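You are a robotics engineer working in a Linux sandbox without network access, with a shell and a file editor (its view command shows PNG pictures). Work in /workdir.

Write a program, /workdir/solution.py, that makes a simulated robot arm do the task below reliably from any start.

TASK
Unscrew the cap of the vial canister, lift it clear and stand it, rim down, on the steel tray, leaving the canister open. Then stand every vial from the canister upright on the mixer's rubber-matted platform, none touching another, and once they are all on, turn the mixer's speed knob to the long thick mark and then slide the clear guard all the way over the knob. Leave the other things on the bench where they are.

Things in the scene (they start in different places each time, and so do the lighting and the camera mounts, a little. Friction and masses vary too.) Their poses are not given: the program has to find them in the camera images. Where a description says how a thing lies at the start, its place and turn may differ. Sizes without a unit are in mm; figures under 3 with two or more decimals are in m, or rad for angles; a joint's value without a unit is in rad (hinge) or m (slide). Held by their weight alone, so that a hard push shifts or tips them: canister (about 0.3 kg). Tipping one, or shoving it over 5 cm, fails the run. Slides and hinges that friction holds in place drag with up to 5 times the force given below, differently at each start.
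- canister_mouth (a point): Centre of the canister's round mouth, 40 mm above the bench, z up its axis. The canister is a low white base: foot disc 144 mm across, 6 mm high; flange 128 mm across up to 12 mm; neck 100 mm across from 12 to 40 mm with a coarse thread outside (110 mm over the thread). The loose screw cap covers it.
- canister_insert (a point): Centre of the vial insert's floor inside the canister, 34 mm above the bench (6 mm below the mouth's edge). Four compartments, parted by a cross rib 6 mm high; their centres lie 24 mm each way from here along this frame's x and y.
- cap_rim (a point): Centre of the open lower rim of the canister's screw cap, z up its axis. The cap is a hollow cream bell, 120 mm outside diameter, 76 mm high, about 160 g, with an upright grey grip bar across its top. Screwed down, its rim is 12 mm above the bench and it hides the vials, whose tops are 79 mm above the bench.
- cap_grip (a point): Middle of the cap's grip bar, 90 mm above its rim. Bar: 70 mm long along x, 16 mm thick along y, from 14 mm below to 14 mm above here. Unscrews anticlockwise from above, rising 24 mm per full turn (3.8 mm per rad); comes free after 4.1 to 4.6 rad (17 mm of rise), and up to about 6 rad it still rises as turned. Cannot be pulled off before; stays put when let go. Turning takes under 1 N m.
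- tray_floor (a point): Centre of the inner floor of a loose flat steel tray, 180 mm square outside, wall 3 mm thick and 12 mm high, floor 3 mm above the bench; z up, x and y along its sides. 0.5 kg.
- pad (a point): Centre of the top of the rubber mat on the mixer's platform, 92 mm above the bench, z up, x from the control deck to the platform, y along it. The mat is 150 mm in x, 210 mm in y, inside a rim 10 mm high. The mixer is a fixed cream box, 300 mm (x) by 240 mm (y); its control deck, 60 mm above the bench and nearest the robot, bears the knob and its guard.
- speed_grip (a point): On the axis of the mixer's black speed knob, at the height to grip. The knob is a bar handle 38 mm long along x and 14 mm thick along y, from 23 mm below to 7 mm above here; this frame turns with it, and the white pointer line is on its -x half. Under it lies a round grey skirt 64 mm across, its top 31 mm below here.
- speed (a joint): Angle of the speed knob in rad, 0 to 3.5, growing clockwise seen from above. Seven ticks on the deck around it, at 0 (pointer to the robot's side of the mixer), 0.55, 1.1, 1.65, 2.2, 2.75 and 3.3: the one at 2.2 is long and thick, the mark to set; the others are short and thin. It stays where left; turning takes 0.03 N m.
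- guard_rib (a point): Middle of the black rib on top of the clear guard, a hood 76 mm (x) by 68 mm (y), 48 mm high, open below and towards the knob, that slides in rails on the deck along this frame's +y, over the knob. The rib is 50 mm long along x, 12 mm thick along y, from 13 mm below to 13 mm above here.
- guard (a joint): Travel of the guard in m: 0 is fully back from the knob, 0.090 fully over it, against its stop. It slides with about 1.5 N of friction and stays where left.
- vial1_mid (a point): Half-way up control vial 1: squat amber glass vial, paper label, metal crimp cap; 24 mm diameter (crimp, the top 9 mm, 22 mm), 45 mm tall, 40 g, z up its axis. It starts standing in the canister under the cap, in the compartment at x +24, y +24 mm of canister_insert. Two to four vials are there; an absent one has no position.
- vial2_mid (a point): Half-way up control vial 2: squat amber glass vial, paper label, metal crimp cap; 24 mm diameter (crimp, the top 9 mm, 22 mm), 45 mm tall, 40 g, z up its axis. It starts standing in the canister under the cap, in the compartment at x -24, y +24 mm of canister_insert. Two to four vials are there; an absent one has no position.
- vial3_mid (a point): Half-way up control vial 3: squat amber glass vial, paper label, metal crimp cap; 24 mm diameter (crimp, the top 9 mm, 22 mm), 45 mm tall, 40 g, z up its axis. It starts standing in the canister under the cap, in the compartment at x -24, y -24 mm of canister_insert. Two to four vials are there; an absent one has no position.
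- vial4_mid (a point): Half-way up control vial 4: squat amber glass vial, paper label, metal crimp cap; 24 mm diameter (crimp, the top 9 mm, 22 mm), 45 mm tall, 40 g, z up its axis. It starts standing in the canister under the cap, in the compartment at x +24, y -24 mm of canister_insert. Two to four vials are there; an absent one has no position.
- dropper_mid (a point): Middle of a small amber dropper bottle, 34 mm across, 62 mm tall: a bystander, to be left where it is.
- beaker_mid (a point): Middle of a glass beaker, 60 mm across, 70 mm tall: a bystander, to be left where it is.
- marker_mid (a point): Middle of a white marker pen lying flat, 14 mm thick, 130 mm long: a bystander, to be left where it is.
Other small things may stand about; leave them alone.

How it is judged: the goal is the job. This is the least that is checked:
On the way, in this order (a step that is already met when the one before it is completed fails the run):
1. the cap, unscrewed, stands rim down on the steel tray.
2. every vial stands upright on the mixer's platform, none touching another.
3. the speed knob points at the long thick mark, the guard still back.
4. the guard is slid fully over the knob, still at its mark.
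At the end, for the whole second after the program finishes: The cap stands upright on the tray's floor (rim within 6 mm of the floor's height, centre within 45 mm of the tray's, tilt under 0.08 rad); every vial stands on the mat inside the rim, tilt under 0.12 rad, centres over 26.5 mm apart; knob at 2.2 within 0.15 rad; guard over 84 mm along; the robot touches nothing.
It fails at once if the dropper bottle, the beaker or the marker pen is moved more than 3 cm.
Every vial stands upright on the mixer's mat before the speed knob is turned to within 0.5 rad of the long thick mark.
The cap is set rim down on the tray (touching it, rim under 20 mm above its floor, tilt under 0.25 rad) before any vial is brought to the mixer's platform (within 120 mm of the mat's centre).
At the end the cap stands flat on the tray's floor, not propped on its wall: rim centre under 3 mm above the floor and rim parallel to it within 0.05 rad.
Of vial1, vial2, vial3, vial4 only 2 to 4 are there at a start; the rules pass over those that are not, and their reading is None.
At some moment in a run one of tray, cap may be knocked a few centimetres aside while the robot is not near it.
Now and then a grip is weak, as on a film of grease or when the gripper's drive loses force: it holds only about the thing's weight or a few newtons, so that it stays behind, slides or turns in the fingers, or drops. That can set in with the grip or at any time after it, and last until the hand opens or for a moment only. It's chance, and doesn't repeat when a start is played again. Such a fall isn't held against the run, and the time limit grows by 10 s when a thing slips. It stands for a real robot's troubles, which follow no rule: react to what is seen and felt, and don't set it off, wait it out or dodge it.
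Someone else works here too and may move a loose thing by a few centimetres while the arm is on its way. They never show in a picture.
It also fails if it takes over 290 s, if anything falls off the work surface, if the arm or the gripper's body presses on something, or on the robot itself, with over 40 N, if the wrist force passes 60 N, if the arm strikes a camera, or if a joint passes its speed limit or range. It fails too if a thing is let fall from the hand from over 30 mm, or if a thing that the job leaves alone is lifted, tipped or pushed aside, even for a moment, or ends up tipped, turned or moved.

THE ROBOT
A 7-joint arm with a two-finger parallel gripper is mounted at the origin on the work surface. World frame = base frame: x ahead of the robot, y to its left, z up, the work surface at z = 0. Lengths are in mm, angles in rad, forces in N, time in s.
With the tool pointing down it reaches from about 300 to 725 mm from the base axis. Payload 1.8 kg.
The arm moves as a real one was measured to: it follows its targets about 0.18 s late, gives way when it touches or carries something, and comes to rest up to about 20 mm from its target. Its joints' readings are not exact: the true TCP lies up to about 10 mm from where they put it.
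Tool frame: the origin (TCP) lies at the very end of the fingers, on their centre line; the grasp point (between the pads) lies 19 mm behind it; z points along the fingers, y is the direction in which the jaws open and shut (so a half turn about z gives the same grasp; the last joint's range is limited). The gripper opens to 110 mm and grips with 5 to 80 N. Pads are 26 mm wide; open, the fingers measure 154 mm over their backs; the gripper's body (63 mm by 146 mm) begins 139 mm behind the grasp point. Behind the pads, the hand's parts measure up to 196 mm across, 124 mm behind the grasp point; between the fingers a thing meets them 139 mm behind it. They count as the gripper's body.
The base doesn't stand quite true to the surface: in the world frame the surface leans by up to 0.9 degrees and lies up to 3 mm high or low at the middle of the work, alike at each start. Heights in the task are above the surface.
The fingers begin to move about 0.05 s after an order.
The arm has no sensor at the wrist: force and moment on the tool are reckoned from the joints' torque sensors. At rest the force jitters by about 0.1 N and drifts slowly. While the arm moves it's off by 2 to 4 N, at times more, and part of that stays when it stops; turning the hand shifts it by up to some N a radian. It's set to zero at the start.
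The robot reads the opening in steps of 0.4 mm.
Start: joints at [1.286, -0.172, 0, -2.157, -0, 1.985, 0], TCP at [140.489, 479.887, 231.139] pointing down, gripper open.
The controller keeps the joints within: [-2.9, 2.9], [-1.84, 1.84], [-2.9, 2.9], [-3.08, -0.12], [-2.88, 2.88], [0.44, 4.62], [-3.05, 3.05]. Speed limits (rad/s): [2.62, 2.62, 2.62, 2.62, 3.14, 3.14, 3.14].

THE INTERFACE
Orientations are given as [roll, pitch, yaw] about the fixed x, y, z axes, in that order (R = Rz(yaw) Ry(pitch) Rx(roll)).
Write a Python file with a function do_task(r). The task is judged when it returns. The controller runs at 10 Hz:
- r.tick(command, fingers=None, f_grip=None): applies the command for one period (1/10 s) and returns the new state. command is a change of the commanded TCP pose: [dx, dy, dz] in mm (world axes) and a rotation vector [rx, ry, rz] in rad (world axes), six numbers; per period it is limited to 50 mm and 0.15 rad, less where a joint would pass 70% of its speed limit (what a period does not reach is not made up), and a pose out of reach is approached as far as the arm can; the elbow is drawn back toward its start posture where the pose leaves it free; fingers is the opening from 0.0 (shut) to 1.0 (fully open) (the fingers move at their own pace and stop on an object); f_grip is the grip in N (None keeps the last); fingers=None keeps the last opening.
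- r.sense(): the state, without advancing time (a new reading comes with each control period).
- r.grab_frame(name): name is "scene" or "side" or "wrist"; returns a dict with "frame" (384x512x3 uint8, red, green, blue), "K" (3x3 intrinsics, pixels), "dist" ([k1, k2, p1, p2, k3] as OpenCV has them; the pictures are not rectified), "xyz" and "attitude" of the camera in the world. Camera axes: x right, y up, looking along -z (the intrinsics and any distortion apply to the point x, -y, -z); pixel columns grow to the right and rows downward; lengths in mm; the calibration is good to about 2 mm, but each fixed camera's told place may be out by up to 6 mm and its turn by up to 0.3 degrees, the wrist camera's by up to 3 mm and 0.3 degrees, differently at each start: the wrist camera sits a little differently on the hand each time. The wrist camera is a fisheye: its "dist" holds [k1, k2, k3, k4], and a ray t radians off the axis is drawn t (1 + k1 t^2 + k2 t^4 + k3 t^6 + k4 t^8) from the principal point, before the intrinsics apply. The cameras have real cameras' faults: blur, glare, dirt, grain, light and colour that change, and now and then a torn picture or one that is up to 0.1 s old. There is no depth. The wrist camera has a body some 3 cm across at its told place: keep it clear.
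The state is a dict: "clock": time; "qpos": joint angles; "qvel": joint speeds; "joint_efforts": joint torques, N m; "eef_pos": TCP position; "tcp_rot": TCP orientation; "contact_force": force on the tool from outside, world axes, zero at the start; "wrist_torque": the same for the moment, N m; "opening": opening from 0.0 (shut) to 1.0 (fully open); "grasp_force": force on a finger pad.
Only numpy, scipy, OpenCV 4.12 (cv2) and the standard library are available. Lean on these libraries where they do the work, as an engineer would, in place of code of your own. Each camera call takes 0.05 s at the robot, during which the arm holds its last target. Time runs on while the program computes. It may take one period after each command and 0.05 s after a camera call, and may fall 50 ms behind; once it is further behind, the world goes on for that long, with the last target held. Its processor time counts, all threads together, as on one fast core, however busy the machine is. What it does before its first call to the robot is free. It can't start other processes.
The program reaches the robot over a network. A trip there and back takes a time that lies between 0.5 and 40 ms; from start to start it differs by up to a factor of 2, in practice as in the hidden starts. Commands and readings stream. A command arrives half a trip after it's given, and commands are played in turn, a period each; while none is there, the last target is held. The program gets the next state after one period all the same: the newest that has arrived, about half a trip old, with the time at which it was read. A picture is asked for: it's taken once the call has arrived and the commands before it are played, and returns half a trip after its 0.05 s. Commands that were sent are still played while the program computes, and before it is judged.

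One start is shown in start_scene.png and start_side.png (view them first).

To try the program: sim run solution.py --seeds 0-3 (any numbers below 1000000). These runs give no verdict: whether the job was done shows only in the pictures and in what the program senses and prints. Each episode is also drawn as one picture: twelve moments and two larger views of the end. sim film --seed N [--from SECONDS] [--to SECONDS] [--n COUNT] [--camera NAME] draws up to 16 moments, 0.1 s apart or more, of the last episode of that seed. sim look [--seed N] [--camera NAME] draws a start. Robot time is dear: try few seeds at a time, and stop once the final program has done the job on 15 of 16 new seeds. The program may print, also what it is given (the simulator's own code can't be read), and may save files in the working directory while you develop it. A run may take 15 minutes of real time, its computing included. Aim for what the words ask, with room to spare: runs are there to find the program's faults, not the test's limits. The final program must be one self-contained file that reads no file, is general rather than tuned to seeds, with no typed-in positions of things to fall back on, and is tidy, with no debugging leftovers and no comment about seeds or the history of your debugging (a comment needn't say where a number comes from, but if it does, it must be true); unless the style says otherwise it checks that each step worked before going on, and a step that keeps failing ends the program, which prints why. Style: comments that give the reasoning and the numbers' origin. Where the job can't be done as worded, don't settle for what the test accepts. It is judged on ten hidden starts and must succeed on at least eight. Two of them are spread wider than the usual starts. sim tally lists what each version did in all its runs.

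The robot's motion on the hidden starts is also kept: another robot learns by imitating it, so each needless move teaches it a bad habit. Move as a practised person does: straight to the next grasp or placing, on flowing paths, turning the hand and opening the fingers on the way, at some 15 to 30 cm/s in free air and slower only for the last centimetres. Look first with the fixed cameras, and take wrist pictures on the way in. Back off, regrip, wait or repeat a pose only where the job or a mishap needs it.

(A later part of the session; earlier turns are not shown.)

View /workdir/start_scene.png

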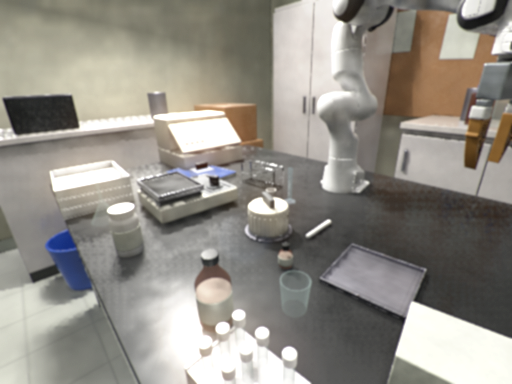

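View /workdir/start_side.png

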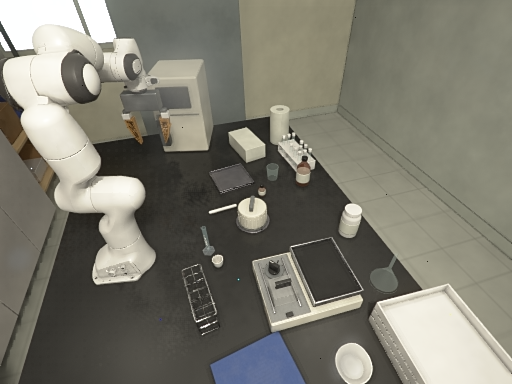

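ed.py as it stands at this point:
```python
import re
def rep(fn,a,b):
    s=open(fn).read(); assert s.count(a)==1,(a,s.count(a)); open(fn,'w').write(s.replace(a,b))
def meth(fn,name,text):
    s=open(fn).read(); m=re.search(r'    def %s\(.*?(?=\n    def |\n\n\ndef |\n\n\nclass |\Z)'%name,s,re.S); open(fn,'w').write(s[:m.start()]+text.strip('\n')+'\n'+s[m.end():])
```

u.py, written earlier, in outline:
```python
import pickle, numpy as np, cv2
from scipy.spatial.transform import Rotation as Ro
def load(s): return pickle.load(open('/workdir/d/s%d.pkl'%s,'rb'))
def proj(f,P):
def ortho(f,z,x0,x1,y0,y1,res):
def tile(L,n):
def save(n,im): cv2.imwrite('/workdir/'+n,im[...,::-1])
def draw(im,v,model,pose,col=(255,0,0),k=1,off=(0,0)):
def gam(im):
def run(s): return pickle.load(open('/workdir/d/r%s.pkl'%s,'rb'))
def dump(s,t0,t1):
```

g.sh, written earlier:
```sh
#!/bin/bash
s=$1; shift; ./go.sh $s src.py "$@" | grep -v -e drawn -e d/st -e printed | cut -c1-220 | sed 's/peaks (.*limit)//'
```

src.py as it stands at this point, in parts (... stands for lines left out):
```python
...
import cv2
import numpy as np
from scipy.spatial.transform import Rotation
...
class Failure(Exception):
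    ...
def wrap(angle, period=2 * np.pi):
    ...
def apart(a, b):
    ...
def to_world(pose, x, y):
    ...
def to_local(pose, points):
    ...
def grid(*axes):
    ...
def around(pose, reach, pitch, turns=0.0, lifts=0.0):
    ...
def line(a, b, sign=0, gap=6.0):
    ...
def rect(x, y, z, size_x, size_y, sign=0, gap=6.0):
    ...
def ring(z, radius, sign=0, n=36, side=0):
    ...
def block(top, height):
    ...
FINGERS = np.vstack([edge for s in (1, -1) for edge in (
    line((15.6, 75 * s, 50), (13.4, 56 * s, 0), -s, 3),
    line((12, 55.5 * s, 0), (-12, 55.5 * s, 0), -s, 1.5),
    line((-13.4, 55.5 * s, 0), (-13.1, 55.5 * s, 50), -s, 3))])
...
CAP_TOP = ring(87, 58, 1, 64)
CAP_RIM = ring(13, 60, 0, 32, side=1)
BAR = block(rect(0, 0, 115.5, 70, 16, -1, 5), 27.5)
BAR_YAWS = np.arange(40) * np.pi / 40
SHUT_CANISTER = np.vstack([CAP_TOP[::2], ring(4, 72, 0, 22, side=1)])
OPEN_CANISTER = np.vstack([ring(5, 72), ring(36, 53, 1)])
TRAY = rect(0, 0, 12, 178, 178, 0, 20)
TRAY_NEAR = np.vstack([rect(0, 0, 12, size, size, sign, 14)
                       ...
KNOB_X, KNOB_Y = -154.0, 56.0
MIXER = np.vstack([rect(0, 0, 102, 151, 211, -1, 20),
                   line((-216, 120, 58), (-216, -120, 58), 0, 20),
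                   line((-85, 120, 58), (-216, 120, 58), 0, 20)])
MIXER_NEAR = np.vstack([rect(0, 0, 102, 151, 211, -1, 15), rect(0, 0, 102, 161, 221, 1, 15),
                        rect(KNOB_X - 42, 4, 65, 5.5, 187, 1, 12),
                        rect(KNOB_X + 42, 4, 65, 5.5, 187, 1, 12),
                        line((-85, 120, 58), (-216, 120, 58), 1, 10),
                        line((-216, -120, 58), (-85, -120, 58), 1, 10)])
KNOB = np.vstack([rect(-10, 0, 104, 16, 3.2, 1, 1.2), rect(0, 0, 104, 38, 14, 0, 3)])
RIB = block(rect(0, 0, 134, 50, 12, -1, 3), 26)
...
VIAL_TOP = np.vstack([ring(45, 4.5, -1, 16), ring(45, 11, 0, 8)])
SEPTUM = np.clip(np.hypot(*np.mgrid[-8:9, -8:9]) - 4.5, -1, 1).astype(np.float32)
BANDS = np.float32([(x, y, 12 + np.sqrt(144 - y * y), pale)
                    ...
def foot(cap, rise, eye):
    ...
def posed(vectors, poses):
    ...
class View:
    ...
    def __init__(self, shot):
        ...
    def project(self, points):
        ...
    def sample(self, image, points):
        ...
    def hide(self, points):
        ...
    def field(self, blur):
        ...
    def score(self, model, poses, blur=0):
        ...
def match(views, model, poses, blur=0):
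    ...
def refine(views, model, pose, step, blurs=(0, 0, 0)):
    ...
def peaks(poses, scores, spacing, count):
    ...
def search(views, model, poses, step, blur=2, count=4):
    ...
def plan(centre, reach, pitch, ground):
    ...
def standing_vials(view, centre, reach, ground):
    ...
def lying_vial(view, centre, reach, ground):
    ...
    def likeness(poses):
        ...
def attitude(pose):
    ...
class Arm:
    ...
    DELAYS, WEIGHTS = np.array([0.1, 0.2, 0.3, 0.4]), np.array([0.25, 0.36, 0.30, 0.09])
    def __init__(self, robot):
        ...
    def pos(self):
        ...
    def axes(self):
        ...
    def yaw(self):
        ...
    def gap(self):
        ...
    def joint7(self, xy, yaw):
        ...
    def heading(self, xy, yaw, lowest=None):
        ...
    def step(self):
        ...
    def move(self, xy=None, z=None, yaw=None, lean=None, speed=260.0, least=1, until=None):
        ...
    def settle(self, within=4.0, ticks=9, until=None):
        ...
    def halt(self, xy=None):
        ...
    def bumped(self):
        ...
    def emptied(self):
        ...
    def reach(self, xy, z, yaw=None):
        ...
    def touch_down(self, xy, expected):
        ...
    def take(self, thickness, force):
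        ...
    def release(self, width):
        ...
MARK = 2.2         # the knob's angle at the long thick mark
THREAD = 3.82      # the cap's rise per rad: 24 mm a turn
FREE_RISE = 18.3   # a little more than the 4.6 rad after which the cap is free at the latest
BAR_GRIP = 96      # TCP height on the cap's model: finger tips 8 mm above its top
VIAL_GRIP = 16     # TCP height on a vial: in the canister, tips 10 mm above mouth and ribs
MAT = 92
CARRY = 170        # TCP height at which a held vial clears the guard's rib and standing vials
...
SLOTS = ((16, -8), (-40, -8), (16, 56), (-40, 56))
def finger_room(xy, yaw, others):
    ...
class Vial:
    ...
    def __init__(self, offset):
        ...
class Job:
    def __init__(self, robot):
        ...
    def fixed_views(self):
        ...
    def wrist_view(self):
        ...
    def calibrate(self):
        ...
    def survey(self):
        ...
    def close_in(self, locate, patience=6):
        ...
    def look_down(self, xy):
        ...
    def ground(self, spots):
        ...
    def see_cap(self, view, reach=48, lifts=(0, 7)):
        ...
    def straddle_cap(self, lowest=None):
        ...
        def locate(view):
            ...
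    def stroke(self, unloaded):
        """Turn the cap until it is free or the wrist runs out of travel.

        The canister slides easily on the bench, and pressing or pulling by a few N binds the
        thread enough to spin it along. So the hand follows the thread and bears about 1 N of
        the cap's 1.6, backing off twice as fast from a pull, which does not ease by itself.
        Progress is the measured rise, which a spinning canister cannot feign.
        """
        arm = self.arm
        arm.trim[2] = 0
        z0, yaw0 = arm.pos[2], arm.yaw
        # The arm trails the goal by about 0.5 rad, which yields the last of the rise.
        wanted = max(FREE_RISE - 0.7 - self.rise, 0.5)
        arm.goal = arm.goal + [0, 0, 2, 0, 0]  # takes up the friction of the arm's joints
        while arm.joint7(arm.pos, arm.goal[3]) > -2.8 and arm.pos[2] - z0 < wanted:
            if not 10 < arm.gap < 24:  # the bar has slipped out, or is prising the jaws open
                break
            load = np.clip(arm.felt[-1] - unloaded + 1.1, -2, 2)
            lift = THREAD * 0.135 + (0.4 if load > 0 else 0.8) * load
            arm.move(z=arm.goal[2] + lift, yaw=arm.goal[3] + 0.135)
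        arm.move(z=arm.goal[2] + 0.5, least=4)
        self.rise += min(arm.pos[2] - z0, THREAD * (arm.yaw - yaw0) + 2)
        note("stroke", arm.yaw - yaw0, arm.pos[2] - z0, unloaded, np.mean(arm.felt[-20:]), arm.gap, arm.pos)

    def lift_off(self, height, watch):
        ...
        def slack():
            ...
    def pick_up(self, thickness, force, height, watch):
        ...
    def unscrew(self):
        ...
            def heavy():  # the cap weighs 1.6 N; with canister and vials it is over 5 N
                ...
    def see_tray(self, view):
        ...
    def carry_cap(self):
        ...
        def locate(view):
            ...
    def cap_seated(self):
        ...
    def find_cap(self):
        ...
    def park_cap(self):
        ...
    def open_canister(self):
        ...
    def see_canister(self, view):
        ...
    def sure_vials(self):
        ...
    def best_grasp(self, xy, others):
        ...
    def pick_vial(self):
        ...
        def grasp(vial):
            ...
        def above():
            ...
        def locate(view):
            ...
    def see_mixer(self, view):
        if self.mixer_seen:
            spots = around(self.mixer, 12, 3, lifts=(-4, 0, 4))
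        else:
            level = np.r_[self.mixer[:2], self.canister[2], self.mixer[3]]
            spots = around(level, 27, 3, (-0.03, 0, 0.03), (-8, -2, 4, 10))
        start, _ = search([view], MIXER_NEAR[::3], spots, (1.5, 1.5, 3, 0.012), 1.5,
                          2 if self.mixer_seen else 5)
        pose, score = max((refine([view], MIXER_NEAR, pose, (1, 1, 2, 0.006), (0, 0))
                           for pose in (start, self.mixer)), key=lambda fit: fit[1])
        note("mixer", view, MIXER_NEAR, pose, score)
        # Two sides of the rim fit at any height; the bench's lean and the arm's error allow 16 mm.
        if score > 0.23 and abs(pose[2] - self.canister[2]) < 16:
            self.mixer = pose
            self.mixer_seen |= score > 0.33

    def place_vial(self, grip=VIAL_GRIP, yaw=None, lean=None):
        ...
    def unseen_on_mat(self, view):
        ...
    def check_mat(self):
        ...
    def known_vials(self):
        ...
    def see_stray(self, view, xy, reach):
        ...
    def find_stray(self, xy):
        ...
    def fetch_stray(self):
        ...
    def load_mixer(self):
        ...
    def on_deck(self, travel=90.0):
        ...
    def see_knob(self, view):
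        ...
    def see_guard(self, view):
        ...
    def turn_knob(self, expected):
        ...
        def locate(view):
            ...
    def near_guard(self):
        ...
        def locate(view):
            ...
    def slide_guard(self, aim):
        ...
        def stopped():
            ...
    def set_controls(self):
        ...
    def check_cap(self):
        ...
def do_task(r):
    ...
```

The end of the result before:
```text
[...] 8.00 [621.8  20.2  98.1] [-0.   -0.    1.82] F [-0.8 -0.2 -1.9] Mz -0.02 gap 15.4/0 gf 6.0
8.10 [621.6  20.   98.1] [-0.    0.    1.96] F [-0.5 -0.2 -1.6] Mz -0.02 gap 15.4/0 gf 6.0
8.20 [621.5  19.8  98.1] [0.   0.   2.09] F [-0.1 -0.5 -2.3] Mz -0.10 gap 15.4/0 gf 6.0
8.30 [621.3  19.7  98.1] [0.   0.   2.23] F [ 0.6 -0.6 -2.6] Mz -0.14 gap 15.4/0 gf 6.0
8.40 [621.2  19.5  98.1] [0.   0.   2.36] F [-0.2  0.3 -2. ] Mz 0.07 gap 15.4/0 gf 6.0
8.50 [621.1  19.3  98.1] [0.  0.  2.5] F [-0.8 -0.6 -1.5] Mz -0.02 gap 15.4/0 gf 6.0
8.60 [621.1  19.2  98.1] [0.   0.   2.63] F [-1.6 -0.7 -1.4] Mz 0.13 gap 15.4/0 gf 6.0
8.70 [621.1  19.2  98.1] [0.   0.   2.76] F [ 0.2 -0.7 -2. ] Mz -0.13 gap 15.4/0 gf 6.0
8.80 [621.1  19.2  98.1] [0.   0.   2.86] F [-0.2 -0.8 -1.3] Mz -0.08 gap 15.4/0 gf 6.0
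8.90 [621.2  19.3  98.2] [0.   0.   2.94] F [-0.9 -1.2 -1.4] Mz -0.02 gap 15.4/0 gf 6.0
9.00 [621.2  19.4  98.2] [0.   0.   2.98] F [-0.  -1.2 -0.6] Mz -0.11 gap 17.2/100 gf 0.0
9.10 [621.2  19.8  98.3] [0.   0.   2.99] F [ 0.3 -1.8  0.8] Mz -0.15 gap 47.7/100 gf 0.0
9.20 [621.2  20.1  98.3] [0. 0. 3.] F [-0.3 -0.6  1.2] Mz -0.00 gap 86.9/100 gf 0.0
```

```bash
cd /workdir; python - <<'E'
from ed import *
f='src.py'
rep(f,"""            load = np.clip(arm.felt[-1] - unloaded + 1.1, -2, 2)
""","""            heights.append(arm.pos[2])
            if len(heights) > 8 and heights[-1] - heights[-4] < 0.4:  # bound: bear less
                borne = max(borne - 0.2, -0.2)
            load = np.clip(arm.felt[-1] - unloaded + borne, -2, 2)
""")
rep(f,"""        z0, yaw0 = arm.pos[2], arm.yaw
""","""        z0, yaw0, heights, borne = arm.pos[2], arm.yaw, [], 1.1
""")
rep(f,"the arm's error allow 16 mm.","the arm's error allow 18 mm.")
rep(f,"self.canister[2]) < 16","self.canister[2]) < 18")
E
./g.sh 17,23,24,27 hook1.py
```

```text
seed 17: ran (69.55 s, 0.53 s of it while the program computed)
  : {'wrist_N': 7.61, 'joint_speed': 0.71}; upsets: ['cap knocked at 42.8 s']
    0.0 survey [616.   28.5  -4.5   0. ] 0.67 [418.   404.5   -5.5    0.75] 0.71 [ 644.   -261.      0.      0.08] 0.84
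    4.8 reach [-0.24  0.23  2.35]
    8.8 stroke 4.25 4.51 0.95 0.69 15.42 [625.    16.81 107.51]
    15.2 stroke 3.0 9.59 0.69 0.06 15.42 [628.4   16.36 119.34]
    20.8 stroke 1.78 6.37 0.75 0.73 15.42 [631.61  18.73 125.27]
    25.4 touch [ 0.75  0.47 -1.73] 13.67
    28.7 vials [1.71 1.49]
    29.7 reach [-1.85  0.16 -0.08]
    DROP 30.7917 [606.16  20.03 119.55] [596.46  16.55  56.7 ]
    31.3 VIAL LOST [612.98 -65.29 183.36]
    34.6 stray [634.29  32.51  46.     4.22] True
    41.2 touch [ 3.08  1.74 -9.78] 44.15
    47.1 touch [-4.52  3.05 -2.68] 21.37
    50.2 FALLEN []
    52.2 vials [3.21]
    53.1 reach [-1.71 -0.24  3.01]
    56.9 touch [ 4.5  -1.81 -5.43] 20.67
    59.8 reach [-3.57 -1.05 -0.23]
    62.2 turned True 0.63 2.16 13.32
    63.9 angles [None, None]
    64.8 reach [5.64 1.91 0.22]
    68.0 guard [np.float64(97.02468555831072)] 92.5
    68.0 cap check [-29.23  23.68] 0.48 0.7
    Done: cap on the tray, 2 vials on the mat, knob set, guard shut.
seed 23: ran (56.7 s, 0.56 s of it while the program computed)
  : {'wrist_N': 10.0, 'joint_speed': 0.56}; upsets: ['tray was moved 27 mm at 2.1 s', 'cap knocked at 35.1 s']
    0.0 survey [648.5  97.   -4.    0. ] 0.88 [548.5  298.    -2.5    1.44] 0.76 [ 636.5  -264.      0.      0.02] 0.83
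    4.8 reach [-0.37  2.79  2.08]
    7.8 stroke 2.74 7.62 0.19 -1.04 15.42 [664.86  91.23 111.69]
    14.2 stroke 3.14 11.7 -0.04 -1.17 15.42 [672.43  87.71 123.75]
    18.8 touch [-0.33 -1.46 -1.86] 13.67
    22.3 vials [2.3  2.16]
    23.2 reach [-0.21  1.39  2.98]
    DROP 25.5667 [ 642.23 -181.74  178.8 ] [660.53 119.92  57.11]
    27.8 touch [  4.62   0.88 -16.57] 0.35
    27.8 VIAL LOST [ 667.52 -278.99  101.55]
    30.6 stray [ 639.88 -244.19  104.12    0.  ] False
    33.2 reach [ 5.07 -2.51 -0.95]
    35.7 touch [ 0.36 -1.57  2.05] 21.02
    38.8 vials [3.67]
    39.7 reach [ 0.53 -1.79  2.84]
    43.4 touch [-1.95  3.79  2.82] 21.02
    46.7 reach [-4.49  0.43  0.83]
    49.2 turned True 0.2 2.2 11.91
    50.8 angles [None, 2.2]
    51.6 reach [-0.99 -1.09  2.09]
    55.1 guard [np.float64(95.2666635249772)] 91.5
    55.1 cap check [-128.48   69.25] 0.36 0.23
    Done: cap on the tray, 2 vials on the mat, knob set, guard shut.
seed 24: ran (104.68 s, 0.63 s of it while the program computed)
  : {'wrist_N': 11.28, 'joint_speed': 0.7}; upsets: ['tray was moved 35 mm at 15.3 s', 'tray knocked at 35.0 s']
    0.0 survey [402.  285.   -5.5   0. ] 0.73 [467.    21.     2.     1.24] 0.71 [ 603.5 -243.5    0.     0.1] 0.71
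    4.4 reach [ 3.95  2.06 -1.64]
    7.5 stroke 3.03 9.86 -0.14 -0.66 15.42 [414.97 288.03 110.38]
    13.8 stroke 2.87 10.95 -0.42 -1.06 15.42 [420.57 288.09 123.71]
    17.9 touch [-0.19 -2.27  2.35] 13.67
    21.3 vials [2.18 2.1  1.96]
    22.3 reach [1.24 1.47 0.25]
    DROP 24.8333 [516.13  12.08 179.46] [414.24 322.34  56.39]
    25.3 VIAL LOST [ 559.19 -111.46  180.31]
    28.2 stray [564.96 -33.88   7.5    1.11] True
    33.4 touch [-5.69 -0.49 -3.16] 44.15
    39.7 touch [-0.45  6.79 -2.09] 21.37
    42.7 FALLEN []
    49.4 NO STEADY SIGHT
    49.4 vials [5.02 6.21]
    49.4 PICK FAILED
    54.6 NO STEADY SIGHT
    54.6 vials [ 9.86 13.  ]
    54.6 PICK FAILED
    59.8 NO STEADY SIGHT
    59.8 vials [15.7  15.64]
    59.8 PICK FAILED
    61.2 vials [17.31 16.99]
    62.2 reach [-1.32 -1.51  0.57]
    65.9 touch [-33.24  41.99  11.54] 21.02
    66.9 SECOND LOOK
    68.5 FALLEN [array([ 619.76, -243.07]), array([ 529.47, -221.09])]
    71.1 stray [ 608.91 -254.89  102.38    0.  ] False
    73.3 reach [-44.22  21.08   3.94]
    73.8 NOTHING TAKEN 0.35
    76.5 stray [ 607.96 -253.33  102.38    0.  ] False
    79.1 reach [-55.31   0.5   -8.68]
    79.6 NOTHING TAKEN 0.35
    82.5 stray [ 607.56 -253.35  102.38    0.  ] False
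    85.0 reach [-50.9   -2.99  -0.88]
    85.5 NOTHING TAKEN 0.35
    88.3 stray [ 607.95 -252.65  102.38    0.  ] False
    90.9 reach [-52.62  -2.88  -0.76]
    91.4 NOTHING TAKEN 0.35
    94.2 stray [ 607.89 -253.02  102.38    0.  ] False
    96.8 reach [-52.47  -2.77  -0.78]
    97.3 NOTHING TAKEN 0.35
    100.0 stray [ 608.31 -253.37  102.38    0.  ] False
    102.7 reach [-52.76  -2.69  -0.82]
    103.2 NOTHING TAKEN 0.35
    Stopped: the vials do not all come to stand on the mat
seed 27: stopped at 89.00 s: the force at the wrist passed 60 N (89.0 s, 0.52 s of it while the program computed)
  : {'wrist_N': 60.53, 'joint_speed': 0.71}; upsets: ['tray was moved 32 mm at 3.1 s']
    0.0 survey [514.5 330.   -6.5   0. ] 0.71 [630.   156.5   -2.     0.29] 0.81 [ 603.   -235.5     0.      0.14] 0.81
    4.9 reach [ 4.22  3.55 -1.75]
    9.3 stroke 4.79 15.94 0.59 -0.33 15.42 [522.8  326.95 114.28]
    14.3 stroke 1.1 4.59 0.02 -0.64 15.42 [522.93 331.27 121.11]
    18.4 touch [-3.35  1.18  0.97] 13.67
    21.1 vials [2.34 2.3  2.13 1.58]
    22.5 reach [ 4.21  2.78 -1.42]
    DROP 24.2667 [554.45 210.65 172.49] [528.31 363.06  53.21]
    24.8 VIAL LOST [564.47  76.85 176.67]
    27.4 stray [529.45  33.33   5.38   0.47] True
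    31.1 touch [ 1.37 -1.63 -2.92] 44.15
    36.6 touch [-3.67  4.07  1.26] 21.37
    39.6 FALLEN []
    43.9 NO STEADY SIGHT
    43.9 vials [5.94 4.87 1.58]
    43.9 PICK FAILED
    47.1 stray [489.2  321.57  43.38   0.  ] False
    50.1 reach [  0.32 -29.39  -2.76]
    50.6 NOTHING TAKEN 0.35
    54.0 stray [489.01 332.41  43.38   0.  ] False
    57.0 reach [-2.32 -1.44  2.68]
    61.4 touch [-20.38  23.65  10.74] 20.67
    65.5 vials [8.33 7.14]
    66.8 reach [-2.37 -3.1  -0.12]
    70.4 touch [-22.68  22.56  48.48] 21.02
    71.1 SECOND LOOK
    76.0 vials [12.55]
    77.4 reach [-2.31  0.26 -1.53]
    81.1 touch [-27.14  11.12  48.06] 21.02
    87.1 reach [0.14 3.57 1.6 ]
4 run
```

```bash
cd /workdir; python - <<'E'
from u import *
L=run(24)[0]
for c,f,g,st in L[::3]:
    if 28<st['clock']<50 or 76<st['clock']<80: print('%.1f'%st['clock'],st['eef_pos'].round(0),st['tcp_rot'],st['qpos'],np.array(c))
E
```

```text
28.1 [521. -30. 228.] [ 3.14  0.01 -0.07] [-0.03 -0.1  -0.03 -2.08 -0.    1.97  0.02] [ 0.12 -0.48 -0.04 -0.   -0.    0.  ]
28.5 [518. -30. 229.] [ 3.14  0.   -0.06] [-0.03 -0.11 -0.03 -2.09 -0.01  1.98  0.01] [ 2.24 -0.73 -3.81 -0.    0.02  0.05]
28.8 [519. -32. 219.] [3.13 0.03 0.05] [-0.03 -0.07 -0.03 -2.07 -0.02  1.97 -0.1 ] [ 3.13 -0.57 -5.11 -0.01  0.04  0.06]
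29.1 [527. -38. 201.] [3.13 0.13 0.23] [-0.03  0.06 -0.02 -1.95 -0.05  1.88 -0.26] [ 3.12  0.38 -4.73 -0.01  0.03  0.06]
29.4 [538. -36. 185.] [3.13 0.24 0.42] [-0.    0.19  0.   -1.81 -0.11  1.79 -0.39] [ 2.72  0.33 -4.39 -0.02  0.03  0.06]
29.7 [547. -35. 171.] [3.13 0.34 0.61] [ 0.03  0.31  0.02 -1.69 -0.2   1.71 -0.5 ] [ 2.22 -0.22 -4.33 -0.02  0.03  0.06]
30.0 [556. -35. 156.] [3.14 0.44 0.8 ] [ 0.08  0.4   0.03 -1.62 -0.29  1.67 -0.61] [ 1.89 -0.32 -4.32 -0.02  0.02  0.06]
30.3 [562. -35. 142.] [-3.14  0.54  0.99] [ 0.14  0.45  0.03 -1.61 -0.4   1.66 -0.7 ] [  0.62  -0.25 -10.5   -0.01   0.01   0.03]
30.6 [562. -31. 119.] [-3.12  0.6   1.09] [ 0.18  0.5   0.02 -1.61 -0.46  1.67 -0.73] [ -0.04  -0.72 -17.08  -0.    -0.     0.  ]
30.9 [563. -37.  71.] [-3.11  0.61  1.13] [ 0.2   0.56 -0.   -1.65 -0.46  1.76 -0.73] [ 0.12 -0.4  -4.4  -0.   -0.    0.  ]
31.2 [563. -41.  52.] [-3.11  0.61  1.14] [ 0.21  0.58 -0.03 -1.67 -0.46  1.81 -0.73] [ 0.17  0.65  0.22 -0.   -0.01 -0.  ]
31.5 [567. -39.  53.] [-3.13  0.61  1.13] [ 0.23  0.58 -0.05 -1.67 -0.46  1.82 -0.72] [-0.43  0.51 -0.07  0.   -0.   -0.  ]
31.8 [568. -39.  52.] [3.14 0.61 1.12] [ 0.25  0.58 -0.06 -1.68 -0.46  1.83 -0.71] [-0.81  0.39 -0.02  0.   -0.   -0.  ]
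32.1 [567. -40.  53.] [3.13 0.61 1.11] [ 0.26  0.57 -0.07 -1.69 -0.46  1.84 -0.71] [-0.74  0.61 -0.01  0.    0.   -0.  ]
32.4 [565. -39.  52.] [3.13 0.61 1.11] [ 0.27  0.56 -0.08 -1.7  -0.45  1.84 -0.71] [-0.39  0.49 -7.09  0.    0.   -0.  ]
32.7 [561. -37.  39.] [3.14 0.6  1.11] [ 0.27  0.57 -0.09 -1.72 -0.44  1.88 -0.7 ] [ 0.15  0.13 -4.97  0.    0.   -0.  ]
33.0 [558. -37.  23.] [3.14 0.6  1.11] [ 0.27  0.59 -0.1  -1.73 -0.44  1.91 -0.69] [ 0.82  0.04 -3.56 -0.    0.   -0.  ]
33.3 [558. -37.  12.] [-3.14  0.6   1.11] [ 0.28  0.61 -0.11 -1.73 -0.43  1.92 -0.69] [ 1.01  0.07 -3.56 -0.    0.   -0.  ]
33.6 [559. -37.  12.] [3.14 0.6  1.1 ] [ 0.29  0.61 -0.11 -1.73 -0.43  1.92 -0.68] [ 0.98  0.09  0.5   0.    0.   -0.  ]
33.9 [565. -36.  16.] [3.13 0.59 1.09] [ 0.29  0.61 -0.12 -1.72 -0.42  1.92 -0.68] [-0.01 -0.06  1.36 -0.    0.    0.  ]
34.2 [567. -35.  17.] [3.12 0.59 1.09] [ 0.3   0.61 -0.13 -1.71 -0.42  1.92 -0.68] [-0.36 -0.21 10.07 -0.    0.    0.  ]
34.5 [571. -36.  34.] [3.12 0.6  1.08] [ 0.31  0.6  -0.13 -1.68 -0.42  1.88 -0.7 ] [-1.02 -0.17 23.93  0.    0.    0.  ]
34.8 [572. -37. 100.] [3.13 0.61 1.09] [ 0.32  0.52 -0.14 -1.64 -0.41  1.75 -0.75] [-1.02  0.11 23.93  0.    0.    0.  ]
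35.1 [568. -36. 173.] [3.13 0.59 1.08] [ 0.32  0.43 -0.15 -1.59 -0.4   1.63 -0.81] [ 0.32 -4.94  6.02  0.03 -0.02 -0.04]
35.4 [565. -48. 198.] [-3.14  0.5   0.99] [ 0.28  0.38 -0.18 -1.57 -0.31  1.61 -0.82] [ 1.44 -6.89 -0.16  0.04 -0.03 -0.05]
35.7 [570. -75. 198.] [-3.12  0.37  0.86] [ 0.19  0.36 -0.2  -1.57 -0.2   1.66 -0.82] [ 2.55 -6.22 -0.09  0.03 -0.04 -0.05]
36.0 [582. -97. 197.] [-3.12  0.23  0.73] [ 0.11  0.31 -0.22 -1.63 -0.09  1.76 -0.81] [ 1.25 -5.93 -0.02  0.03 -0.04 -0.05]
36.3 [ 588. -115.  197.] [-3.13  0.08  0.58] [ 0.04  0.22 -0.22 -1.75 -0.    1.9  -0.76] [ 0.89 -5.93  0.05  0.02 -0.04 -0.05]
36.6 [ 591. -133.  197.] [-3.14 -0.06  0.43] [-0.02  0.13 -0.23 -1.91  0.08  2.08 -0.72] [ 1.14 -6.02  0.1   0.02 -0.05 -0.05]
36.9 [ 594. -151.  196.] [-3.14 -0.21  0.28] [-0.07  0.03 -0.23 -2.07  0.16  2.27 -0.67] [ 1.51 -6.18  0.18  0.01 -0.05 -0.05]
37.2 [ 598. -169.  196.] [ 3.14 -0.36  0.13] [-0.1  -0.05 -0.23 -2.24  0.24  2.5  -0.63] [ 1.76 -6.33  0.27  0.   -0.05 -0.05]
37.5 [ 602. -187.  196.] [-3.14 -0.5  -0.02] [-0.11 -0.1  -0.22 -2.39  0.34  2.75 -0.6 ] [ 1.93 -6.41  0.27 -0.01 -0.05 -0.05]
37.8 [ 606. -206.  198.] [-3.13 -0.65 -0.19] [-0.09 -0.12 -0.21 -2.51  0.49  3.03 -0.59] [ 2.11 -6.49  0.13 -0.01 -0.05 -0.05]
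38.1 [ 608. -215.  204.] [-3.11 -0.77 -0.32] [ 0.28 -0.12 -0.51 -2.58  0.7   3.28 -0.66] [ 2.51 -6.99 -0.91 -0.02 -0.04 -0.05]
38.4 [ 609. -234.  203.] [-3.11 -0.86 -0.43] [ 0.7  -0.08 -0.95 -2.64  0.43  3.49 -0.35] [ 1.42 -2.32 -9.78 -0.01 -0.01 -0.02]
38.8 [ 611. -234.  167.] [-3.13 -0.91 -0.47] [ 0.61  0.16 -0.91 -2.68  0.1   3.68  0.11] [  1.02  -1.02 -11.92  -0.01  -0.01  -0.01]
39.1 [ 610. -238.  141.] [ 3.13 -0.93 -0.47] [ 0.47  0.27 -0.78 -2.68  0.07  3.78  0.21] [ 1.02 -1.02 -5.42 -0.   -0.01 -0.01]
39.4 [ 614. -240.  117.] [ 3.11 -0.94 -0.46] [ 0.38  0.37 -0.68 -2.65  0.07  3.85  0.25] [ 1.02 -1.02 -3.56 -0.   -0.01 -0.  ]
39.7 [ 620. -243.  115.] [ 3.13 -0.98 -0.48] [ 0.31  0.41 -0.6  -2.63  0.1   3.91  0.25] [ 0.37 -1.02 -3.56  0.   -0.   -0.  ]
40.0 [ 622. -248.  113.] [-3.13 -0.98 -0.52] [ 0.26  0.43 -0.55 -2.62  0.11  3.93  0.25] [-0.17 -0.66  6.42  0.    0.   -0.  ]
40.3 [ 625. -255.  124.] [ 3.14 -0.99 -0.51] [ 0.24  0.4  -0.53 -2.61  0.15  3.91  0.2 ] [-0.77  0.32 19.46  0.    0.    0.  ]
40.6 [ 627. -263.  174.] [ 3.11 -0.97 -0.5 ] [ 0.27  0.21 -0.53 -2.6   0.32  3.74 -0.03] [-4.69  2.68  2.12  0.03  0.05  0.01]
40.9 [ 605. -272.  201.] [ 3.1  -0.87 -0.5 ] [ 0.31  0.03 -0.51 -2.55  0.81  3.51 -0.56] [-5.05  3.16  2.94  0.03  0.06  0.01]
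41.2 [ 572. -315.  213.] [ 3.01 -0.83 -0.48] [ 0.23  0.01 -0.42 -2.4   1.44  3.48 -1.22] [-4.3   3.15  1.6   0.03  0.06  0.01]
41.5 [ 550. -339.  216.] [ 2.97 -0.78 -0.48] [ 0.07  0.03 -0.34 -2.22  2.02  3.48 -1.88] [-4.3   3.15  1.8   0.03  0.06  0.01]
41.8 [ 535. -345.  221.] [ 2.93 -0.68 -0.45] [-0.14  0.09 -0.23 -2.    2.56  3.6  -2.53] [-3.06  2.59  1.83  0.02  0.05  0.01]
42.1 [ 531. -343.  234.] [ 2.91 -0.54 -0.41] [-0.37  0.18 -0.04 -1.78  2.78  3.82 -2.85] [ 0.92  1.   -0.99  0.    0.    0.01]
42.4 [ 539. -338.  224.] [ 2.92 -0.49 -0.4 ] [-0.48  0.24  0.09 -1.7   2.78  3.88 -2.88] [ 1.02  1.02 -0.16  0.    0.01  0.01]
42.8 [ 542. -332.  223.] [ 2.94 -0.47 -0.39] [-0.59  0.27  0.21 -1.65  2.78  3.93 -2.9 ] [-0.6   7.27  0.23  0.    0.    0.01]
43.1 [ 546. -317.  223.] [ 2.96 -0.45 -0.37] [-0.65  0.28  0.29 -1.64  2.78  3.95 -2.91] [-5.77 25.18 -2.7   0.01  0.    0.03]
43.4 [ 538. -252.  211.] [ 2.97 -0.41 -0.28] [-0.67  0.22  0.41 -1.75  2.78  3.95 -2.91] [-7.   25.05 -2.42  0.01  0.    0.03]
43.7 [ 515. -169.  208.] [ 2.99 -0.38 -0.19] [-0.71  0.09  0.55 -1.92  2.85  3.93 -2.92] [-6.99 25.05 -2.83  0.01  0.    0.03]
44.0 [ 495. -119.  200.] [ 2.96 -0.37 -0.09] [-0.34  0.    0.26 -2.04  2.86  3.9  -2.92] [-6.8  25.05 -3.43  0.01  0.    0.03]
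44.3 [475. -43. 189.] [ 2.98 -0.35 -0.  ] [-0.07 -0.06  0.16 -2.14  2.86  3.88 -2.84] [-6.86 25.05 -3.19  0.01  0.    0.03]
44.6 [452.  37. 181.] [ 3.01 -0.35  0.08] [ 0.12 -0.11  0.15 -2.22  2.86  3.87 -2.74] [-6.6  25.05 -3.31  0.01  0.    0.03]
45.0 [427. 121. 168.] [ 3.04 -0.36  0.16] [ 0.33 -0.12  0.14 -2.27  2.85  3.84 -2.61] [-1.3   6.38 -5.97  0.01  0.    0.01]
45.4 [426. 127. 156.] [ 3.06 -0.36  0.16] [ 0.43 -0.11  0.05 -2.29  2.85  3.81 -2.6 ] [ 0.76  0.47 -3.91  0.    0.01  0.  ]
45.8 [430. 127. 139.] [ 3.08 -0.36  0.15] [ 0.5  -0.08 -0.04 -2.29  2.85  3.76 -2.6 ] [-0.41 -0.61 -9.99  0.    0.    0.01]
46.1 [428. 124. 113.] [ 3.08 -0.34  0.17] [ 0.55 -0.03 -0.1  -2.31  2.85  3.71 -2.62] [-0.35  0.94 -0.38  0.    0.    0.  ]
46.5 [425. 122. 108.] [ 3.08 -0.32  0.18] [ 0.82 -0.02 -0.38 -2.31  2.86  3.71 -2.65] [0.12 1.19 0.09 0.   0.01 0.  ]
46.9 [426. 124. 106.] [ 3.09 -0.32  0.18] [ 1.35 -0.02 -0.91 -2.31  2.86  3.71 -2.66] [ 0.31  0.89  0.54 -0.    0.01  0.  ]
47.3 [431. 129. 106.] [ 3.09 -0.32  0.18] [ 1.91 -0.02 -1.46 -2.29  2.86  3.71 -2.66] [-0.18  0.81  0.69 -0.    0.    0.  ]
47.7 [429. 132. 110.] [ 3.07 -0.31  0.21] [ 2.08 -0.08 -1.58 -2.28  2.73  3.76 -2.53] [-0.7   0.96  0.35 -0.    0.01 -0.  ]
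48.0 [430. 133. 112.] [ 3.07 -0.3   0.2 ] [ 2.13 -0.2  -1.56 -2.28  2.54  3.82 -2.34] [-0.25  1.04 -0.24  0.    0.01 -0.  ]
48.4 [428. 137. 111.] [ 3.09 -0.28  0.19] [ 2.18 -0.32 -1.55 -2.28  2.41  3.9  -2.21] [-0.1   1.06 -0.35  0.    0.01 -0.  ]
48.8 [426. 141. 108.] [ 3.09 -0.26  0.18] [ 2.22 -0.42 -1.55 -2.28  2.31  3.96 -2.12] [ 0.48  1.02  0.05 -0.    0.01 -0.  ]
49.2 [426. 146. 109.] [ 3.1  -0.24  0.19] [ 2.26 -0.5  -1.55 -2.27  2.25  4.03 -2.07] [ 0.98  1.21  0.35 -0.    0.01 -0.  ]
49.5 [427. 150. 111.] [ 3.1  -0.23  0.18] [ 2.28 -0.56 -1.55 -2.25  2.21  4.07 -2.05] [ 0.49  1.02 -0.14 -0.    0.01 -0.  ]
49.8 [427. 152. 116.] [ 3.1  -0.21  0.18] [ 2.31 -0.61 -1.55 -2.21  2.19  4.14 -2.04] [ 0.34  1.02 14.41 -0.    0.01 -0.  ]
76.1 [ 515. -232.  205.] [-3.14  0.01 -0.39] [ 2.49 -0.72 -2.69 -1.03  2.86  4.6  -3.02] [ 0.96 -0.88  1.02 -0.   -0.   -0.  ]
76.4 [ 513. -231.  211.] [-3.14  0.   -0.39] [ 2.48 -0.7  -2.69 -1.05  2.86  4.59 -3.02] [ 1.02 -0.73  1.02 -0.   -0.   -0.  ]
76.7 [ 513. -231.  211.] [-3.14  0.   -0.39] [ 2.48 -0.7  -2.69 -1.05  2.86  4.59 -3.02] [11.3  -5.25 -9.11 -0.   -0.   -0.  ]
77.0 [ 531. -241.  199.] [-3.14 -0.02 -0.41] [ 2.52 -0.76 -2.73 -0.95  2.86  4.59 -3.02] [ 5.51 -2.91 -4.69  0.    0.    0.  ]
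77.3 [ 546. -242.  167.] [-3.13 -0.01 -0.41] [ 2.55 -0.87 -2.74 -0.86  2.84  4.59 -3.02] [ 0.98 -1.01  0.98 -0.    0.    0.  ]
77.6 [ 551. -247.  168.] [-3.14 -0.02 -0.41] [ 2.55 -0.88 -2.72 -0.84  2.82  4.59 -3.02] [ 1.02 -1.02  1.02  0.    0.    0.  ]
77.9 [ 553. -248.  171.] [ 3.14 -0.03 -0.39] [ 2.54 -0.88 -2.69 -0.83  2.79  4.59 -3.02] [ 1.02 -1.02 -7.83  0.    0.    0.  ]
78.2 [ 550. -250.  153.] [ 3.13 -0.01 -0.39] [ 2.53 -0.92 -2.67 -0.83  2.76  4.59 -3.02] [  1.02  -0.6  -11.21   0.     0.    -0.  ]
78.5 [ 546. -250.  118.] [ 3.14  0.03 -0.39] [ 2.53 -0.98 -2.67 -0.81  2.75  4.58 -3.02] [ 1.02 -0.61 -2.45 -0.   -0.   -0.  ]
78.8 [ 550. -251.  107.] [-3.14  0.02 -0.39] [ 2.53 -1.   -2.66 -0.8   2.75  4.57 -3.02] [ 1.02 -0.53  1.01 -0.   -0.   -0.  ]
79.1 [ 553. -253.  110.] [-3.14  0.01 -0.39] [ 2.53 -1.   -2.66 -0.79  2.75  4.57 -3.02] [ 1.02 -0.21  1.02 -0.   -0.   -0.  ]
79.4 [ 556. -255.  113.] [-3.14  0.   -0.4 ] [ 2.53 -1.   -2.66 -0.78  2.74  4.57 -3.02] [ 1.02  0.11  1.02 -0.   -0.    0.  ]
79.7 [ 562. -257.  118.] [-3.14 -0.02 -0.39] [ 2.54 -1.   -2.65 -0.76  2.73  4.57 -3.02] [1.02 0.44 0.37 0.   0.   0.  ]
```

```bash
cd /workdir; cat > k.py <<'E'
from u import *
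from scipy.optimize import least_squares
a=[0,0,0,82.5,-82.5,0,88];d=[333,0,316,0,384,0,0];al=np.array([0,-1,1,1,-1,1,1])*np.pi/2
def fk(q):
    R=np.eye(3);p=np.zeros(3)
    for i in range(7):
        p=p+R@[a[i],0,0];R=R@Ro.from_euler('x',al[i]).as_matrix();p=p+R@[0,0,d[i]];R=R@Ro.from_euler('z',q[i]).as_matrix()
    return R,p
st=run(24)[0][0][3];R,p=fk(st['qpos']);T=R.T@(st['eef_pos']-p);RT=R.T@Ro.from_euler('xyz',st['tcp_rot']).as_matrix();print(T)
def ik(r,z,turn,lean):
    q=np.array([0,0,-2.1,0,2.1,-turn])
    for l in np.linspace(0,lean,4):
        def f(x):
            R,p=fk(np.insert(x,2,0));return np.r_[(p+R@T-[r,0,z])/300,(Ro.from_matrix(R@RT)*Ro.from_euler('xyz',[np.pi,l,turn]).inv()).as_rotvec()]
        s=least_squares(f,q);q=s.x
    return q if s.cost<1e-6 else q*np.nan
for r in (380,500,620,700):
  for turn in (0,1,1.6,2.1,2.5,2.85):
    print(r,turn,*[ik(r,10,turn,l)[2:] for l in (.2,.35,.6)],ik(r,190,turn,.35)[2:])
for r in (600,730):
  for turn in(-.8,-1.2,-1.4):print(r,turn,*[ik(r,z,turn,l)[2:] for l in (-.97,-1.3) for z in (120,200)])
E
python k.py
```

```text
[  0.   -0.  348.3]
380 0 [-2.56 -0.    2.37  0.  ] [-2.38 -0.    2.18  0.  ] [-2.06 -0.    1.86  0.  ] [-2.2  -0.    1.72  0.  ]
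380 1 [-2.65 -0.25  2.46 -0.69] [-2.53 -0.35  2.31 -0.55] [-2.3  -0.42  2.04 -0.41] [-2.36 -0.25  1.83 -0.69]
380 1.6 [-2.76 -0.39  2.59 -1.15] [-2.71 -0.59  2.49 -0.89] [-2.6  -0.76  2.27 -0.59] [-2.56 -0.37  1.99 -1.15]
380 2.1 [-2.86 -0.47  2.73 -1.61] [-2.87 -0.83  2.7  -1.2 ] [-2.84 -1.18  2.5  -0.7 ] [-2.74 -0.41  2.15 -1.63]
380 2.5 [-2.94 -0.44  2.85 -2.07] [-2.96 -1.05  2.91 -1.5 ] [-2.97 -1.7   2.72 -0.72] [-2.87 -0.34  2.28 -2.12]
380 2.85 [-2.98 -0.27  2.93 -2.6 ] [-3.   -1.21  3.1  -1.83] [-2.95 -2.39  2.91 -0.51] [-2.94 -0.18  2.37 -2.65]
500 0 [-2.14 -0.    2.24  0.  ] [-1.93 -0.    2.02  0.  ] [-1.51 -0.    1.63  0.  ] [-1.75 -0.    1.62  0.  ]
500 1 [-2.25 -0.22  2.36 -0.75] [-2.12 -0.32  2.19 -0.63] [-1.86 -0.42  1.9  -0.52] [-1.96 -0.26  1.8  -0.74]
500 1.6 [-2.38 -0.34  2.51 -1.23] [-2.34 -0.54  2.42 -1.  ] [-2.23 -0.74  2.21 -0.73] [-2.21 -0.38  2.02 -1.21]
500 2.1 [-2.49 -0.4   2.66 -1.69] [-2.51 -0.74  2.66 -1.33] [-2.51 -1.15  2.5  -0.84] [-2.41 -0.42  2.24 -1.67]
500 2.5 [-2.56 -0.36  2.78 -2.14] [-2.62 -0.89  2.87 -1.65] [-2.63 -1.63  2.75 -0.85] [-2.55 -0.36  2.42 -2.13]
500 2.85 [-2.61 -0.21  2.86 -2.65] [-2.68 -0.88  3.05 -2.07] [-2.6  -2.25  2.96 -0.67] [-2.63 -0.2   2.54 -2.65]
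620 0 [-1.62 -0.    2.04  0.  ] [-1.31 -0.    1.76  0.  ] [nan nan nan nan] [-1.03 -0.    1.37 -0.  ]
620 1 [-1.77 -0.19  2.18 -0.8 ] [-1.6  -0.29  2.   -0.71] [-1.24 -0.41  1.67 -0.64] [-1.42 -0.26  1.65 -0.81]
620 1.6 [-1.93 -0.29  2.36 -1.31] [-1.9  -0.47  2.29 -1.12] [-1.8  -0.69  2.1  -0.89] [-1.77 -0.37  1.94 -1.28]
620 2.1 [-2.07 -0.31  2.53 -1.79] [-2.12 -0.6   2.56 -1.49] [-2.14 -1.03  2.47 -1.04] [-2.02 -0.41  2.21 -1.73]
620 2.5 [-2.15 -0.27  2.65 -2.24] [-2.25 -0.65  2.78 -1.87] [-2.29 -1.42  2.76 -1.1 ] [-2.17 -0.35  2.41 -2.17]
620 2.85 [-2.2  -0.15  2.72 -2.71] [-2.33 -0.51  2.95 -2.38] [-2.28 -1.9   3.   -1.05] [-2.26 -0.2   2.53 -2.67]
700 0 [-1.1  -0.    1.82  0.  ] [nan nan nan nan] [nan nan nan nan] [nan nan nan nan]
700 1 [-1.33 -0.18  2.   -0.85] [-1.08 -0.27  1.78 -0.79] [nan nan nan nan] [-0.69 -0.27  1.37 -0.89]
700 1.6 [-1.56 -0.25  2.21 -1.37] [-1.53 -0.42  2.15 -1.21] [-1.42 -0.65  1.99 -1.01] [-1.37 -0.36  1.83 -1.34]
700 2.1 [-1.73 -0.27  2.4  -1.85] [-1.81 -0.52  2.45 -1.6 ] [-1.86 -0.93  2.42 -1.19] [-1.69 -0.38  2.13 -1.78]
700 2.5 [-1.83 -0.22  2.52 -2.29] [-1.96 -0.52  2.68 -2.01] [-2.05 -1.23  2.74 -1.31] [-1.88 -0.32  2.34 -2.22]
700 2.85 [-1.88 -0.12  2.6  -2.74] [-2.05 -0.35  2.84 -2.52] [-2.08 -1.54  3.01 -1.41] [-1.97 -0.18  2.47 -2.69]
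600 -0.8 [-2.42 -1.51  2.29  2.38] [-2.43 -1.36  2.26  2.16] [-2.41 -1.69  1.92  2.71] [-2.46 -1.64  1.94  2.54]
600 -1.2 [-2.08 -1.1   1.97  2.35] [-2.07 -1.05  1.89  2.21] [-1.99 -1.26  1.69  2.56] [-2.03 -1.25  1.65  2.44]
600 -1.4 [-1.87 -0.95  1.81  2.35] [-1.85 -0.93  1.72  2.24] [-1.73 -1.11  1.54  2.5 ] [-1.77 -1.11  1.49  2.4 ]
730 -0.8 [-2.01 -1.46  2.33  2.21] [-2.02 -1.34  2.3   2.03] [-2.02 -1.75  2.01  2.55] [-2.07 -1.69  2.03  2.42]
730 -1.2 [-1.6  -1.09  1.94  2.16] [-1.59 -1.04  1.87  2.04] [-1.52 -1.32  1.7   2.35] [-1.56 -1.3   1.67  2.25]
730 -1.4 [-1.29 -0.95  1.72  2.14] [-1.27 -0.94  1.64  2.04] [-1.11 -1.18  1.49  2.23] [-1.17 -1.19  1.46  2.15]
```

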